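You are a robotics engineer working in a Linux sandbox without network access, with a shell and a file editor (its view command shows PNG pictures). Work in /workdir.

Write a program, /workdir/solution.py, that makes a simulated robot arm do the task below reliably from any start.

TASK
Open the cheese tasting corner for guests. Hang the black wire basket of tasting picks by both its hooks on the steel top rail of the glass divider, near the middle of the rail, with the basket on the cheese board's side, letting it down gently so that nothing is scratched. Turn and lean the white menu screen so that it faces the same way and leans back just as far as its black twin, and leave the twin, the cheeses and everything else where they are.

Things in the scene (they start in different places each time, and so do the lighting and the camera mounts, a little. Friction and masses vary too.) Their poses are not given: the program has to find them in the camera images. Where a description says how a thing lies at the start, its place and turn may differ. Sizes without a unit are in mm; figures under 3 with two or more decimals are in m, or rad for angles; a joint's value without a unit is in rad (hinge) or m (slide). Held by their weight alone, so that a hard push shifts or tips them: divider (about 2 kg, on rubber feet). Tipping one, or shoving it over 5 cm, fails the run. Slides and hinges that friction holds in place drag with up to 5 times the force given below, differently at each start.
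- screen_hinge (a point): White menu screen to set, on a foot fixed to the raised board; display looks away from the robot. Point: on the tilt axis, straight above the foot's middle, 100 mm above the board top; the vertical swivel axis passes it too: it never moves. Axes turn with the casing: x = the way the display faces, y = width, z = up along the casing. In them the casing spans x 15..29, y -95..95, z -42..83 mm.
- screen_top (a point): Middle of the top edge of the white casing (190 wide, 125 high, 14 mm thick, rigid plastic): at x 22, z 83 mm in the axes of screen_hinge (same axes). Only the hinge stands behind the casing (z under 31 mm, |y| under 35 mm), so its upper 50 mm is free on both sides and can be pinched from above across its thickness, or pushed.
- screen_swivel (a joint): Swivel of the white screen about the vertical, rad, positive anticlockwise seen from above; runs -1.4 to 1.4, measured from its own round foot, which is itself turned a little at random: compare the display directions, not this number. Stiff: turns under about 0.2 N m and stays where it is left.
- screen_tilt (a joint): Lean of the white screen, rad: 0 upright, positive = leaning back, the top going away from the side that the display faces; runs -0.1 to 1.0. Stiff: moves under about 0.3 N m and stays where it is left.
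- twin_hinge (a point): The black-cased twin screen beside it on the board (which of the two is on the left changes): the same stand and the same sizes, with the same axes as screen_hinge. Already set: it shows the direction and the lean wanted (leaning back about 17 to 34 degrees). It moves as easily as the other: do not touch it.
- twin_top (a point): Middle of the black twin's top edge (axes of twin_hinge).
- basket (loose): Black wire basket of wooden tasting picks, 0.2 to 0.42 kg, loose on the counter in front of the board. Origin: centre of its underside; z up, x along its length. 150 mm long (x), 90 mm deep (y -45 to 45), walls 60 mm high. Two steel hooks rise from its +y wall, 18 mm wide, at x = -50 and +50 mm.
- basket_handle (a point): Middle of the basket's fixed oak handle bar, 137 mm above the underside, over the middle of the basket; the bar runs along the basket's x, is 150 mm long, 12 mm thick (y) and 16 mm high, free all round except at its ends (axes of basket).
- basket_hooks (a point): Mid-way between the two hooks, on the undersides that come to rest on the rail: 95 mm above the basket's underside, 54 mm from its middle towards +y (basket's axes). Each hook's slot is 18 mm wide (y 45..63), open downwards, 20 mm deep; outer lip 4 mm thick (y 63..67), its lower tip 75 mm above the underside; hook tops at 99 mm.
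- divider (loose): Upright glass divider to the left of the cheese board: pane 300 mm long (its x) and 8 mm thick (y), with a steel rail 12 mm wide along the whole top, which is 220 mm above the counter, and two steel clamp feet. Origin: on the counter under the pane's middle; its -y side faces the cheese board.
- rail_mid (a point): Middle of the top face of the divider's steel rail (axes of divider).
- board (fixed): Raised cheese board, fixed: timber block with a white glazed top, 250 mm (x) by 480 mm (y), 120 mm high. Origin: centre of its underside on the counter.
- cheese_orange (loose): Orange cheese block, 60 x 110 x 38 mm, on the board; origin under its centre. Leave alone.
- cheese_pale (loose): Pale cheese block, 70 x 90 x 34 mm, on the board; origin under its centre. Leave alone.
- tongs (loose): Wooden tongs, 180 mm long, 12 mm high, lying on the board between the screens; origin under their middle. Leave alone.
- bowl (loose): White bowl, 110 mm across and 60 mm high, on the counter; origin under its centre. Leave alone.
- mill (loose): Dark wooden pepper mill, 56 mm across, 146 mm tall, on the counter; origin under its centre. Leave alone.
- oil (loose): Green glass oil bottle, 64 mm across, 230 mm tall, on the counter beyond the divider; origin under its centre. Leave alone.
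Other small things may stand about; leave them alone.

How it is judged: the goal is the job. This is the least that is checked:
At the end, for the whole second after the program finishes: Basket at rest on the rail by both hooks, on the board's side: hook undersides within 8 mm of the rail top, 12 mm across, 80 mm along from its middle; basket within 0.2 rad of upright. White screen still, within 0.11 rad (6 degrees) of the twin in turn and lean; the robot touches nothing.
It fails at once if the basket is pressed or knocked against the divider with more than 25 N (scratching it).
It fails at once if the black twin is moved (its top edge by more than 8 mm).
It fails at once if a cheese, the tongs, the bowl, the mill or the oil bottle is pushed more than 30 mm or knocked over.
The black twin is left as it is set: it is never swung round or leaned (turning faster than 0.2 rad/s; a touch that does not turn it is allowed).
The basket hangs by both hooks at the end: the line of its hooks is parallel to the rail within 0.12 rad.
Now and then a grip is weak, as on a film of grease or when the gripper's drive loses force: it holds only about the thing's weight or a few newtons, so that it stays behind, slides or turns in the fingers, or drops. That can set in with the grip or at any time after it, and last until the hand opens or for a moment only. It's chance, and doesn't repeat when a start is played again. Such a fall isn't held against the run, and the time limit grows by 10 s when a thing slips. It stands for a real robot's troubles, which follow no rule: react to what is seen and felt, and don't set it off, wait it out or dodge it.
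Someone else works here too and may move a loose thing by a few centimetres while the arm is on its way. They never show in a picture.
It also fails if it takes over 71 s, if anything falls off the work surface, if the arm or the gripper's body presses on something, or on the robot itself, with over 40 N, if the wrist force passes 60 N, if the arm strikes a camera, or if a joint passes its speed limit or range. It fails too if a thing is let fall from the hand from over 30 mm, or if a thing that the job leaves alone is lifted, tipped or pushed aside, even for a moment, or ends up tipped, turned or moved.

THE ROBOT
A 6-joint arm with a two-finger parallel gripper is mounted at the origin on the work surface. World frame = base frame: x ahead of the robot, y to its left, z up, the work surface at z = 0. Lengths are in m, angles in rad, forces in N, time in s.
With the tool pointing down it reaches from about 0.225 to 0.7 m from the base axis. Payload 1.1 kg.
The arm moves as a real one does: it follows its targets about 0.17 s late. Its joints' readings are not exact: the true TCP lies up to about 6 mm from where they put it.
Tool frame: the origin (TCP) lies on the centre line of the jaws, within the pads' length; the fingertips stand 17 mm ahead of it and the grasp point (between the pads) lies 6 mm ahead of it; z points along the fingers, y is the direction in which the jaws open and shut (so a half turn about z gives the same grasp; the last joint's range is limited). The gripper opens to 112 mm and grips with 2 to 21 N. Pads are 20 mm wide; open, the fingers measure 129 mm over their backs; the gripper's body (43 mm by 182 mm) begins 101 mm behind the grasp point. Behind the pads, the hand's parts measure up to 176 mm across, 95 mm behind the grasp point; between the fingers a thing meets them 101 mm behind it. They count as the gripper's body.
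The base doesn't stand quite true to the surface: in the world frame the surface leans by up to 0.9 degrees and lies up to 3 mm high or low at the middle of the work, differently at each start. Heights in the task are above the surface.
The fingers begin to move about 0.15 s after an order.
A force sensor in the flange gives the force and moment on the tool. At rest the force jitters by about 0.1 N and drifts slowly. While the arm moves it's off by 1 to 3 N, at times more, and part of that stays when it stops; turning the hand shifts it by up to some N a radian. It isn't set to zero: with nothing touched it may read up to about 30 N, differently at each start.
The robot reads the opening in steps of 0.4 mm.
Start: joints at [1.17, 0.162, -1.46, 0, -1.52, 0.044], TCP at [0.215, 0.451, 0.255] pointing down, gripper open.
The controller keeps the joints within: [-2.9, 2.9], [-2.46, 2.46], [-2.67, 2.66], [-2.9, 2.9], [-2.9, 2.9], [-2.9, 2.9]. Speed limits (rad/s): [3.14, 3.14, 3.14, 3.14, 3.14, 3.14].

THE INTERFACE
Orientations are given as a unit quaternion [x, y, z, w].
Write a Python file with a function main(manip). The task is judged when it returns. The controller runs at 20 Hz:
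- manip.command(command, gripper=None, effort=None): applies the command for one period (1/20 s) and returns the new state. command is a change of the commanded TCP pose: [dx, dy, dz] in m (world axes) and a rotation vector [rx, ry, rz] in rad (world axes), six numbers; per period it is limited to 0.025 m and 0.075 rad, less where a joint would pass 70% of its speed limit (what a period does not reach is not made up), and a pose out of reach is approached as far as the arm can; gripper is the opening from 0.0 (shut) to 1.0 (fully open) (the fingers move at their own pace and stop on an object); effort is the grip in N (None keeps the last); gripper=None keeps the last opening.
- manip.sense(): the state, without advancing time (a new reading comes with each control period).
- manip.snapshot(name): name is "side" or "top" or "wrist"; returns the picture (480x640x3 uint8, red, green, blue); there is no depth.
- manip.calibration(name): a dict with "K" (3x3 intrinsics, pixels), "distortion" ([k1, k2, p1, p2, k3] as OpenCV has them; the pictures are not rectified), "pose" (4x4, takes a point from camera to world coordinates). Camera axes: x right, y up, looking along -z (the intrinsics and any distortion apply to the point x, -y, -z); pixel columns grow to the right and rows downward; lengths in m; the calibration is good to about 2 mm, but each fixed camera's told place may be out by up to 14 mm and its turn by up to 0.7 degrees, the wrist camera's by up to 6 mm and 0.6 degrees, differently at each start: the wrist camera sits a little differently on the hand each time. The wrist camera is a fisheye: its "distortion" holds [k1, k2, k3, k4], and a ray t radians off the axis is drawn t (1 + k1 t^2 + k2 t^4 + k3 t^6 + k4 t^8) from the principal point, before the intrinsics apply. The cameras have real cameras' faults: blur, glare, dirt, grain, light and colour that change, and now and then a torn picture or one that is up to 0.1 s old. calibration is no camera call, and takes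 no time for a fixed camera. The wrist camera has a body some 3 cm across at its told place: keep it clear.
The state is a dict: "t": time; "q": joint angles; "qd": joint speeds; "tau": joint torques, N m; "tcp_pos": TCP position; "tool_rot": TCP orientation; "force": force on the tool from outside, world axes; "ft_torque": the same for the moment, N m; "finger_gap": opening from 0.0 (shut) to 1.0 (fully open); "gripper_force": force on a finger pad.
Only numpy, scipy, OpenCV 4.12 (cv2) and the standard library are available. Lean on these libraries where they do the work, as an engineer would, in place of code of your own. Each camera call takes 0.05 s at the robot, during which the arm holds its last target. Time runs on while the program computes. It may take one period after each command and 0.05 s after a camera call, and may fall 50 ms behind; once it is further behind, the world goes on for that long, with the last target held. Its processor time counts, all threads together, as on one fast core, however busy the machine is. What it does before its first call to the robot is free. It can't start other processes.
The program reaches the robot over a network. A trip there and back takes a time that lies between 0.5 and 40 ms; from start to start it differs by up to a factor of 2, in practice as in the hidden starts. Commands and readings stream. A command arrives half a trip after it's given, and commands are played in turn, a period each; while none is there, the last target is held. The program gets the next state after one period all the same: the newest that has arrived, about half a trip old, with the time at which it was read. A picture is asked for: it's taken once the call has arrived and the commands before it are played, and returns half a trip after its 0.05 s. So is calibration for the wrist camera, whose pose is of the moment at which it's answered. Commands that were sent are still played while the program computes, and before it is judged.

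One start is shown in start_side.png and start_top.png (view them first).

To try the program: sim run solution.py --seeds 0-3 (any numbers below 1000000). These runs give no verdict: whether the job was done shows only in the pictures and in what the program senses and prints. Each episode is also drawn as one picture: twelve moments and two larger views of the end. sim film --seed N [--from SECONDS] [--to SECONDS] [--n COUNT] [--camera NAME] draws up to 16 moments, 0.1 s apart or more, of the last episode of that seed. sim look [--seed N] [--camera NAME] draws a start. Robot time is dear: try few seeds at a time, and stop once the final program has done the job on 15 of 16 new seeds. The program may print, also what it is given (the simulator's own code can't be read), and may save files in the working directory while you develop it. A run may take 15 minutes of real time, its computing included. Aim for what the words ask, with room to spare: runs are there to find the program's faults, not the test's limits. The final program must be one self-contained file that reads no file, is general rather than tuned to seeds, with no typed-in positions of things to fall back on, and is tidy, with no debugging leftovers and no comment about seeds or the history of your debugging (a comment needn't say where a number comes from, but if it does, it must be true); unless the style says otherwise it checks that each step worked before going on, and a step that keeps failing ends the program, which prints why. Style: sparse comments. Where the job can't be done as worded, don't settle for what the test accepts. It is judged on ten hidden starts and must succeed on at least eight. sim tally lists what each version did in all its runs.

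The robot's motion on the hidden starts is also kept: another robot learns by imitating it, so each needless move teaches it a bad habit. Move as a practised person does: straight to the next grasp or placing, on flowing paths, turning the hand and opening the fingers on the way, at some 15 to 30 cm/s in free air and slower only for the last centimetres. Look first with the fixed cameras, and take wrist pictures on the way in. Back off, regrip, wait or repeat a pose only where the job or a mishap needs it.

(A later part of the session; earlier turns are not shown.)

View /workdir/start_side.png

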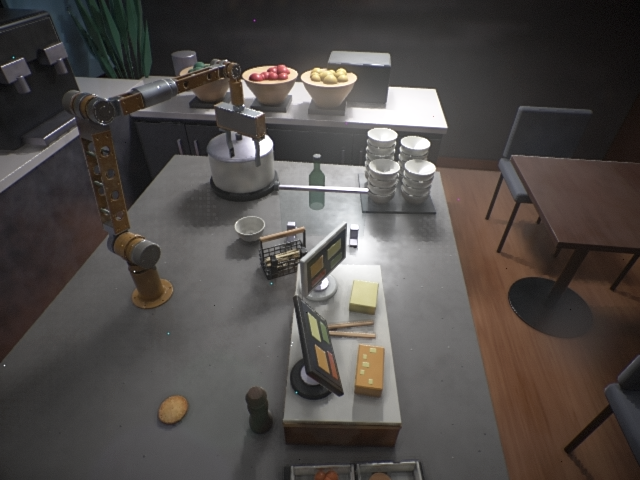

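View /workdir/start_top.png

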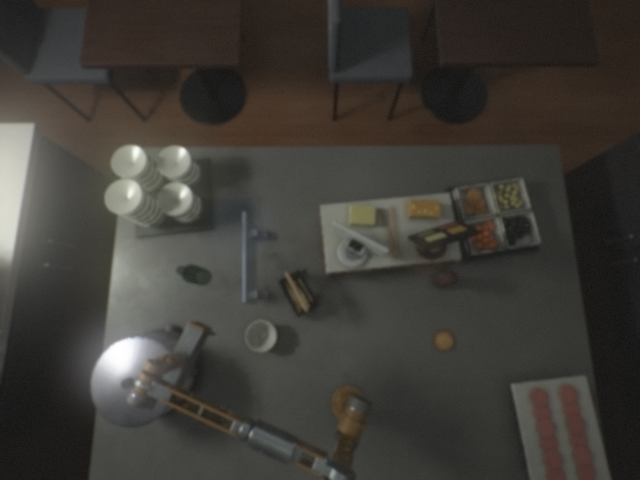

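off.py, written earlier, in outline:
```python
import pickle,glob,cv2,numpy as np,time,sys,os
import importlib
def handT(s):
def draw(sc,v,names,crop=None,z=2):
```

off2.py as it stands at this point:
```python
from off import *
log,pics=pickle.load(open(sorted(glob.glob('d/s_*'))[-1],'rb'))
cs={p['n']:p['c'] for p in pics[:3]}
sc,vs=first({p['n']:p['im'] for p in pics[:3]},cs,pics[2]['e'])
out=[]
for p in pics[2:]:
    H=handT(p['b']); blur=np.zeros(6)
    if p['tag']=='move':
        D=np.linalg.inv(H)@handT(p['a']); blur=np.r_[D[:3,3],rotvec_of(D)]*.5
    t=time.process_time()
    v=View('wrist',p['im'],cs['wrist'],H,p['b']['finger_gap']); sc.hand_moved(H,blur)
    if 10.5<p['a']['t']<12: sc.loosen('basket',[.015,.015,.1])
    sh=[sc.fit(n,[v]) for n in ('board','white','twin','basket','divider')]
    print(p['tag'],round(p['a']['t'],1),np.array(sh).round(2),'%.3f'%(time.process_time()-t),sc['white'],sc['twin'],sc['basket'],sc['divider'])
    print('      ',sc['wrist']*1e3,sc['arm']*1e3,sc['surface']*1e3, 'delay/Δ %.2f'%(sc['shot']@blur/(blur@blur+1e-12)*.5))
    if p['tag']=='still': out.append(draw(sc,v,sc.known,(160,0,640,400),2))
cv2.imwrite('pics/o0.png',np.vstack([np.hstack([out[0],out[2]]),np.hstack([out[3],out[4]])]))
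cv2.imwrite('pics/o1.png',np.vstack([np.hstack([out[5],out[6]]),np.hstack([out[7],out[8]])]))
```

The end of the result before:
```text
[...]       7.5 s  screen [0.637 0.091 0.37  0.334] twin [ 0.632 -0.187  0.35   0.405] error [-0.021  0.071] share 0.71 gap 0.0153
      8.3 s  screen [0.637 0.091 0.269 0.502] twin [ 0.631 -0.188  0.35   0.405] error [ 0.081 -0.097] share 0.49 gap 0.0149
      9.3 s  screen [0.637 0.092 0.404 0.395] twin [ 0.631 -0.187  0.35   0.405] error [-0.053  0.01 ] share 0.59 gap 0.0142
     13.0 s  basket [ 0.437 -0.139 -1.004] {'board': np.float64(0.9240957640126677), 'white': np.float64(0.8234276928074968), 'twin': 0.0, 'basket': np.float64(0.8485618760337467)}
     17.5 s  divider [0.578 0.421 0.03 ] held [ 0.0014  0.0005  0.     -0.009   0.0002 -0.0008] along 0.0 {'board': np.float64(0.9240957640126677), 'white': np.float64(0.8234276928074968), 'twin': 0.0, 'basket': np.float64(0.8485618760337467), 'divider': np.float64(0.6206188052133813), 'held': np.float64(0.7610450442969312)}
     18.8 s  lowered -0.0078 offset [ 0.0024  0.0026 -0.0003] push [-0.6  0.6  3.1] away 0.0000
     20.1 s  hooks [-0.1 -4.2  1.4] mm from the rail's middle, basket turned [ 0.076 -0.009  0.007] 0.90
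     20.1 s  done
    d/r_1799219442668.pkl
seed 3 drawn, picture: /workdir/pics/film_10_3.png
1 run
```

View /workdir/pics/film_10_3.png

```bash
cd /workdir; cat > rep.py <<'E'
import os; os.environ['M']='solution'
from off import *
def load(f=None):
    f=f or sorted(glob.glob('d/r_*'))[-1]
    return pickle.load(open(f,'rb'))
def sheets(log,fits,sel,out='pics/o0.png',cols=3):
    cal={a[0]:r for n,a,r in log if n=='calibration'}
    last={};t=0;T=[]
    for i,(n,a,r) in enumerate(log):
        if n in('command','sense'): t=r['t']
        T.append(t)
    pics={}
    for k,name,vs,share,x,hold,known,mounts in fits:
        for vn,hand,gap in vs:
            i=max(j for j in range(k) if log[j][0]=='snapshot' and log[j][1][0]==vn)
            e=pics.setdefault(i,[vn,hand,gap,{},None]); e[3][name]=share; e[4]=(x,hold,known,mounts)
    ims=[]
    for i,(vn,hand,gap,sh,(x,hold,known,mounts)) in sorted(pics.items()):
        if not sel(T[i],vn): continue
        sc=Scene(mounts); sc.x=x; sc.hold=hold; sc.known=known
        v=View(vn,log[i][2],cal[vn],hand,gap)
        im=draw(sc,v,list(sh),{'wrist':(170,30,490,380),'side':(170,100,490,450),'top':(170,50,490,400)}[vn])
        cv2.putText(im,'%.1f '%T[i]+' '.join('%s %.2f'%kv for kv in sh.items()),(5,20),0,.6,(0,255,0),2); ims.append(im)
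    ims=ims[:9]
    while len(ims)%cols: ims.append(ims[0]*0)
    cv2.imwrite(out,np.vstack([np.hstack(ims[i:i+cols]) for i in range(0,len(ims),cols)]))
def trace(log,a,b,every=1):
    for n,ar,r in [l for l in log if l[0]=='command'][::every]:
        if a<=r['t']<=b: print('%.2f'%r['t'],r['tcp_pos'].round(4)*1e3,'F',r['force'].round(1),'M',r['ft_torque'].round(2),'gap %.1f gf %.1f'%(r['finger_gap']*112,r['gripper_force']))
if __name__=='__main__':
    log,fits=load(sys.argv[3] if len(sys.argv)>3 else None); a,b=map(float,sys.argv[1:3])
    sheets(log,fits,lambda t,n:a<=t<=b)
E
python3 rep.py 3.5 9.5; python3 -c "
from rep import *
l,f=load(); trace(l,3.8,9.6,2); trace(l,17.4,19.5)"
```

View /workdir/pics/o0.png

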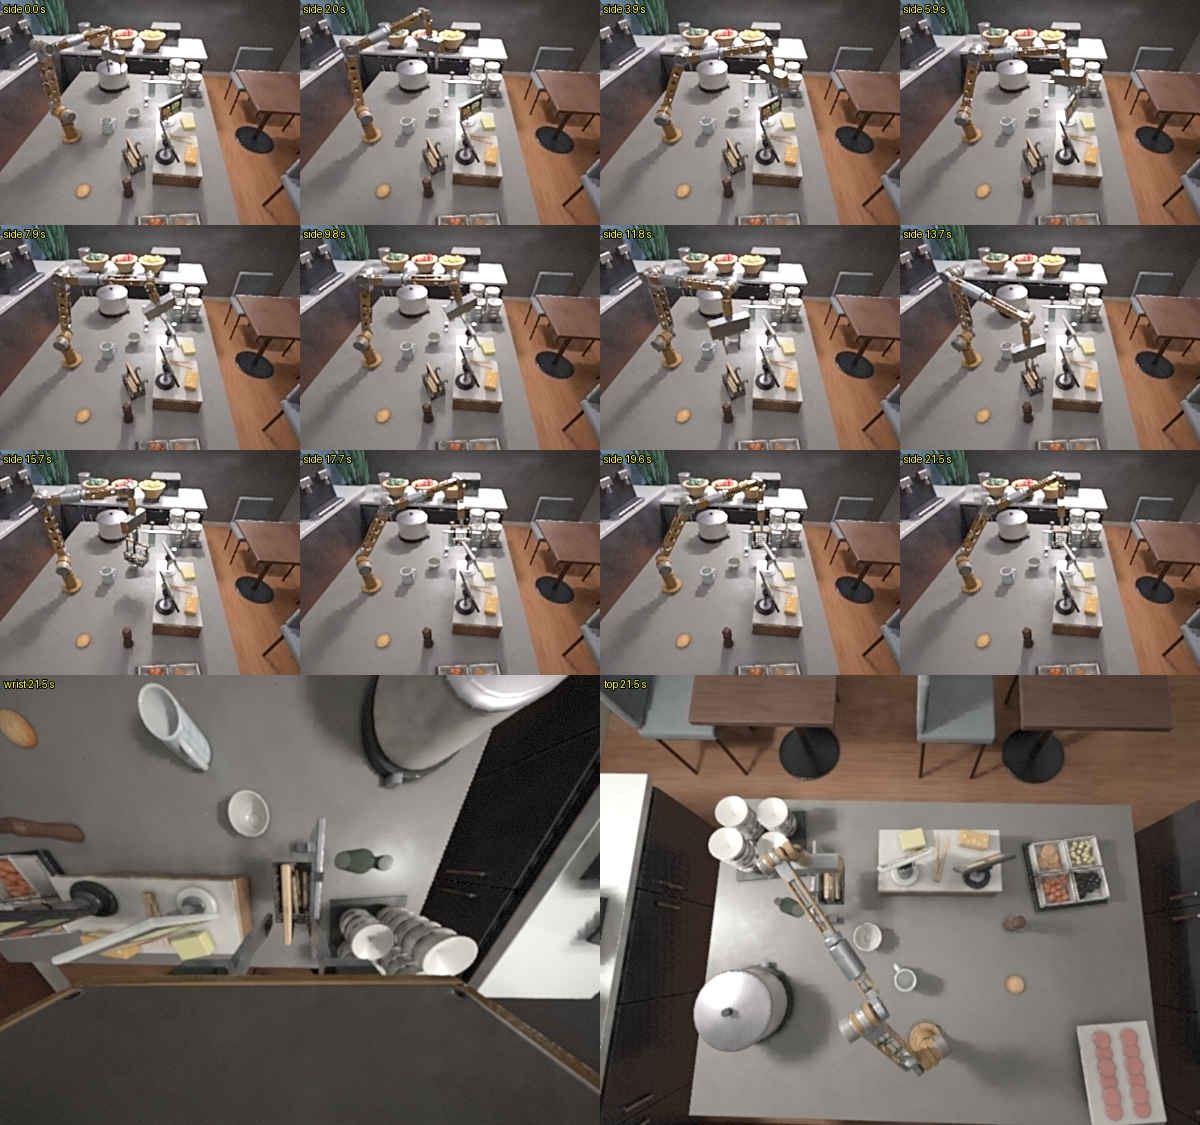

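```text
3.80 [668.2 110.3 316.2] F [2.8 0.  0.2] M [-0.04  0.11 -0.02] gap 50.0 gf 0.0
3.90 [670.9 110.1 308.8] F [ 2.7 -0.7  0.7] M [-0.05  0.07 -0.03] gap 50.0 gf 0.0
4.00 [672.7 110.2 303.1] F [ 3.3 -0.8  0.9] M [-0.06  0.09 -0.01] gap 50.0 gf 0.0
4.10 [673.9 110.4 297.7] F [ 2.2 -0.7  1.4] M [-0.06  0.08 -0.02] gap 50.0 gf 0.0
4.20 [674.5 110.5 293.9] F [ 3.  -0.3  0.8] M [-0.03  0.09 -0.02] gap 50.0 gf 0.0
4.30 [674.7 110.6 292.5] F [ 2.4 -0.3  1. ] M [-0.04  0.1  -0.02] gap 44.5 gf 0.0
4.40 [674.7 110.5 292. ] F [ 1.8 -0.9  1.2] M [-0.04  0.09 -0.03] gap 32.3 gf 0.0
4.50 [675.  110.  291.8] F [ 3.1 -1.5  0.3] M [-0.27 -0.16 -0.11] gap 18.9 gf 1.2
4.60 [676.5 108.4 292.1] F [ 4.6 -2.1  1. ] M [-0.18 -0.08 -0.21] gap 14.2 gf 20.8
4.78 [676.5 108.4 292.1] F [ 5.  -1.4  1.1] M [-0.14 -0.22 -0.19] gap 14.2 gf 20.8
4.88 [676.5 108.4 292.1] F [ 5.4 -1.1  1.3] M [-0.1  -0.41 -0.21] gap 14.2 gf 20.8
4.98 [676.4 108.6 292. ] F [ 5.2 -0.9  0.9] M [-0.04 -0.47 -0.22] gap 14.2 gf 20.9
5.08 [676.1 109.2 292. ] F [ 7.3 -1.9  3.8] M [ 0.01 -0.57 -0.24] gap 14.2 gf 20.9
5.18 [675.6 110.3 292. ] F [ 7.9 -1.5  2.9] M [ 0.   -0.71 -0.23] gap 14.2 gf 21.1
5.28 [674.8 111.6 292. ] F [ 9.6 -1.8  2.9] M [ 0.01 -0.8  -0.22] gap 14.6 gf 21.4
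5.38 [673.8 113.3 291.9] F [10.5 -2.4  3.4] M [ 0.05 -0.94 -0.21] gap 14.6 gf 21.7
5.48 [672.1 115.6 292. ] F [ 9.9 -1.8  3.4] M [ 0.11 -0.93 -0.21] gap 14.6 gf 21.8
5.58 [669.8 118.1 292.1] F [10.2 -0.9  3. ] M [ 0.09 -0.89 -0.18] gap 14.6 gf 21.8
5.68 [667.  120.8 292.3] F [ 9.2 -1.   3.6] M [ 0.09 -0.81 -0.19] gap 14.6 gf 21.7
5.78 [663.8 123.5 292.4] F [ 9.9 -0.9  3.1] M [ 0.06 -0.79 -0.19] gap 14.6 gf 21.7
5.88 [660.1 125.9 292.6] F [8.4 0.9 2.7] M [ 0.02 -0.71 -0.19] gap 14.6 gf 21.7
5.98 [655.9 128.2 292.6] F [8.2 0.6 4.5] M [ 0.01 -0.63 -0.19] gap 14.6 gf 21.8
6.08 [651.6 130.  292.7] F [7.9 0.3 2.6] M [-0.01 -0.51 -0.2 ] gap 14.6 gf 21.8
6.18 [647.2 131.4 292.7] F [ 8.1 -0.1  3.7] M [-0.04 -0.44 -0.23] gap 14.6 gf 21.9
6.28 [642.9 132.4 292.6] F [8.  0.2 3.8] M [-0.02 -0.46 -0.21] gap 14.9 gf 21.9
6.38 [638.5 132.9 292.6] F [7.6 0.9 3.6] M [-0.07 -0.36 -0.24] gap 14.9 gf 22.0
6.48 [634.3 133.  292.5] F [6.  0.8 4. ] M [-0.07 -0.27 -0.23] gap 14.9 gf 22.1
6.58 [630.4 132.7 292.4] F [5.6 1.7 3.6] M [-0.12 -0.19 -0.24] gap 14.9 gf 22.1
6.68 [627.  132.3 292.3] F [4.6 1.4 3.7] M [-0.12 -0.16 -0.22] gap 14.9 gf 22.3
6.78 [624.  131.6 292.2] F [5.2 1.2 3.5] M [-0.11 -0.11 -0.24] gap 14.9 gf 22.3
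6.88 [621.5 130.9 292.1] F [4.8 1.5 3.5] M [-0.13 -0.   -0.24] gap 14.9 gf 22.4
6.98 [619.6 130.3 291.9] F [5.1 1.4 4.3] M [-0.13 -0.02 -0.26] gap 15.3 gf 22.5
7.08 [618.1 129.8 291.9] F [4.5 0.9 4.1] M [-0.14  0.   -0.25] gap 15.3 gf 22.5
7.18 [617.  129.3 291.8] F [4.4 1.8 4.1] M [-0.12  0.04 -0.26] gap 15.3 gf 22.6
7.28 [616.4 129.1 291.8] F [4.3 0.5 4.2] M [-0.14  0.05 -0.27] gap 15.3 gf 22.6
7.38 [616.1 129.  291.8] F [3.6 1.6 3.9] M [-0.06  0.04 -0.22] gap 15.3 gf 22.6
7.63 [615.8 128.7 291.8] F [3.8 4.6 3.7] M [0.49 0.09 0.04] gap 15.3 gf 22.3
7.73 [615.5 128.5 291.8] F [3.8 4.6 4.4] M [0.55 0.1  0.07] gap 15.3 gf 22.3
7.83 [614.7 128.2 291.7] F [4.  4.8 4.1] M [0.53 0.1  0.1 ] gap 15.3 gf 22.4
7.93 [613.3 127.7 291.6] F [3.6 4.9 5.2] M [0.48 0.07 0.17] gap 14.9 gf 22.3
8.03 [611.9 127.2 291.4] F [3.6 4.1 4.8] M [0.48 0.04 0.18] gap 14.9 gf 22.2
8.13 [611.  126.9 291.3] F [3.1 3.6 4.2] M [0.46 0.04 0.19] gap 14.9 gf 22.2
8.23 [610.7 126.8 291.3] F [3.7 4.3 3.7] M [0.48 0.04 0.22] gap 14.9 gf 22.2
8.48 [610.5 126.7 291.2] F [3.7 4.2 4. ] M [0.5  0.04 0.21] gap 14.9 gf 22.2
8.58 [610.5 126.7 291.3] F [4.1 4.6 3.1] M [0.47 0.   0.2 ] gap 14.9 gf 22.0
8.68 [610.6 126.7 291.3] F [3.  4.8 3.5] M [ 0.42 -0.07  0.12] gap 14.9 gf 21.3
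8.78 [610.8 126.7 291.3] F [1.7 4.3 3.3] M [ 0.55 -0.08  0.06] gap 14.6 gf 20.4
8.88 [610.6 126.4 291.4] F [0.5 2.9 3.6] M [0.75 0.08 0.02] gap 14.2 gf 20.8
8.98 [610.4 126.1 291.3] F [-2.   2.4  4. ] M [0.86 0.36 0.08] gap 14.2 gf 21.2
9.08 [610.5 126.1 291.3] F [-5.6  3.9  4.4] M [0.87 0.72 0.19] gap 14.2 gf 21.5
9.18 [610.4 126.1 291.3] F [-6.2  2.9  4.2] M [0.85 0.77 0.18] gap 14.2 gf 21.6
17.44 [577.7 354.  295.2] F [-0.3 -1.  -2.8] M [-0.03  0.08  0.  ] gap 11.8 gf 21.0
17.49 [577.7 356.7 295.1] F [-0.7 -0.7 -3.7] M [-0.05  0.09  0.01] gap 11.8 gf 21.0
17.54 [577.7 359.3 294.8] F [-0.7 -0.9 -3.2] M [-0.01  0.08  0.  ] gap 11.8 gf 21.0
17.59 [577.6 361.6 294.5] F [ 0.  -0.7 -2.7] M [-0.02  0.09  0.01] gap 11.8 gf 21.0
17.64 [577.2 363.4 293.8] F [-0.  -0.9 -2.7] M [-0.03  0.06 -0.  ] gap 11.8 gf 21.0
17.69 [576.9 365.1 292.9] F [-1.  -1.1 -2.8] M [-0.08  0.18  0.01] gap 11.8 gf 21.0
17.74 [577.1 366.4 292.6] F [-0.6 -1.3 -2. ] M [-0.28  0.08 -0.03] gap 11.8 gf 21.0
17.79 [577.4 366.5 291.2] F [-0.8 -1.2 -1.3] M [-0.33  0.15 -0.02] gap 11.8 gf 21.0
17.84 [578.5 366.1 288.2] F [-0.8  0.5 -3. ] M [0.05 0.07 0.01] gap 11.8 gf 21.0
17.89 [579.2 365.1 285.2] F [-0.3 -1.5 -2.3] M [-0.09  0.06  0.  ] gap 11.8 gf 21.0
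17.94 [578.9 365.1 282.2] F [-0.6 -1.2 -2.9] M [-0.11  0.07  0.01] gap 11.8 gf 21.0
17.99 [578.4 365.8 279.4] F [-0.  -0.4 -3.5] M [-0.02  0.09  0.  ] gap 11.8 gf 21.0
18.04 [577.9 366.2 277.2] F [-1.  -2.1 -2.9] M [-0.05  0.12  0.02] gap 11.8 gf 21.0
18.09 [577.6 366.5 275.5] F [-0.5 -0.  -2.2] M [-0.03  0.1   0.02] gap 11.8 gf 21.0
18.14 [577.5 366.5 273.9] F [ 0.1 -2.1 -2.6] M [-0.06  0.09  0.01] gap 11.8 gf 21.0
18.19 [577.4 366.5 272.3] F [ 0.6 -2.4 -2.7] M [-0.06  0.08  0.02] gap 11.8 gf 21.0
18.24 [577.4 366.2 270.7] F [ 0.  -1.1 -2.4] M [-0.04  0.08  0.02] gap 11.8 gf 21.0
18.29 [577.5 365.9 269.2] F [ 0.1 -0.2 -2.6] M [-0.05  0.1   0.01] gap 11.8 gf 21.0
18.34 [577.7 365.5 267.9] F [ 0.3 -0.6 -2.6] M [-0.03  0.1   0.01] gap 11.8 gf 21.0
18.39 [578.  365.  266.9] F [-0.7 -1.5 -2.6] M [-0.04  0.09  0.02] gap 11.8 gf 21.0
18.44 [578.2 364.6 266. ] F [-0.5 -1.4 -3.1] M [-0.14  0.02  0.01] gap 11.8 gf 21.0
18.49 [578.  364.9 265.1] F [-0.4 -1.3 -2.7] M [-0.04  0.1   0.02] gap 11.8 gf 21.0
18.54 [577.9 365.1 264.3] F [-0.5 -0.7 -2.7] M [-0.03  0.08  0.  ] gap 11.8 gf 21.0
18.59 [577.9 365.1 263.4] F [-0.4 -0.6 -2.5] M [-0.05  0.09  0.02] gap 11.8 gf 21.0
18.64 [577.9 365.  262.5] F [-0.4 -0.5 -2.3] M [-0.05  0.11 -0.01] gap 11.8 gf 21.0
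18.69 [578.3 365.  262.3] F [-1.1  0.  -1.9] M [0.01 0.04 0.01] gap 11.8 gf 21.0
18.74 [578.4 364.9 262.1] F [-1.2 -0.8 -0.7] M [0.01 0.07 0.02] gap 11.8 gf 21.0
18.79 [578.4 365.1 262. ] F [-0.7 -0.4 -0.2] M [0.   0.06 0.01] gap 11.8 gf 21.0
18.84 [578.5 365.  261.9] F [-1.5 -0.7  1.4] M [0.03 0.15 0.03] gap 11.8 gf 21.0
18.89 [578.4 364.9 261.8] F [-1.5 -1.5  2.5] M [-0.01  0.23  0.06] gap 11.8 gf 21.0
18.94 [578.5 364.9 261.7] F [-1.4 -1.9  3. ] M [-0.03  0.27  0.05] gap 11.8 gf 21.0
18.99 [578.6 365.  261.7] F [-1.2 -1.8  2.6] M [-0.02  0.15  0.04] gap 11.8 gf 21.0
19.04 [578.6 365.1 261.8] F [-1.2 -1.8  1.6] M [-0.06  0.18  0.02] gap 11.8 gf 21.0
19.09 [578.6 365.2 261.8] F [-0.4 -1.  -0.6] M [-0.12  0.05 -0.  ] gap 13.0 gf 0.4
19.14 [578.4 365.3 261.8] F [-0.8 -1.4 -1. ] M [-0.1   0.04  0.01] gap 17.3 gf 0.2
19.19 [578.4 365.6 262.5] F [-1.1 -1.3 -0.5] M [-0.08  0.06 -0.  ] gap 23.2 gf 0.2
19.24 [578.5 365.9 263. ] F [-1.2 -1.2  0.9] M [-0.06  0.08  0.01] gap 29.9 gf 0.0
19.29 [578.5 366.3 263.4] F [-0.7 -1.4  0.3] M [-0.03  0.05 -0.  ] gap 36.2 gf 0.0
19.34 [578.5 366.6 264.1] F [-0.5 -0.9  0.5] M [-0.    0.06  0.01] gap 42.9 gf 0.0
19.39 [578.4 366.8 265.6] F [-0.6 -1.6 -0.6] M [-0.04  0.08  0.01] gap 47.6 gf 0.0
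19.44 [578.4 367.  268.4] F [-0.8 -0.8 -0.3] M [-0.02  0.05  0.01] gap 49.2 gf 0.0
19.49 [578.5 367.2 272.4] F [-0.4 -1.4 -0.4] M [-0.03  0.05  0.02] gap 49.6 gf 0.0
```

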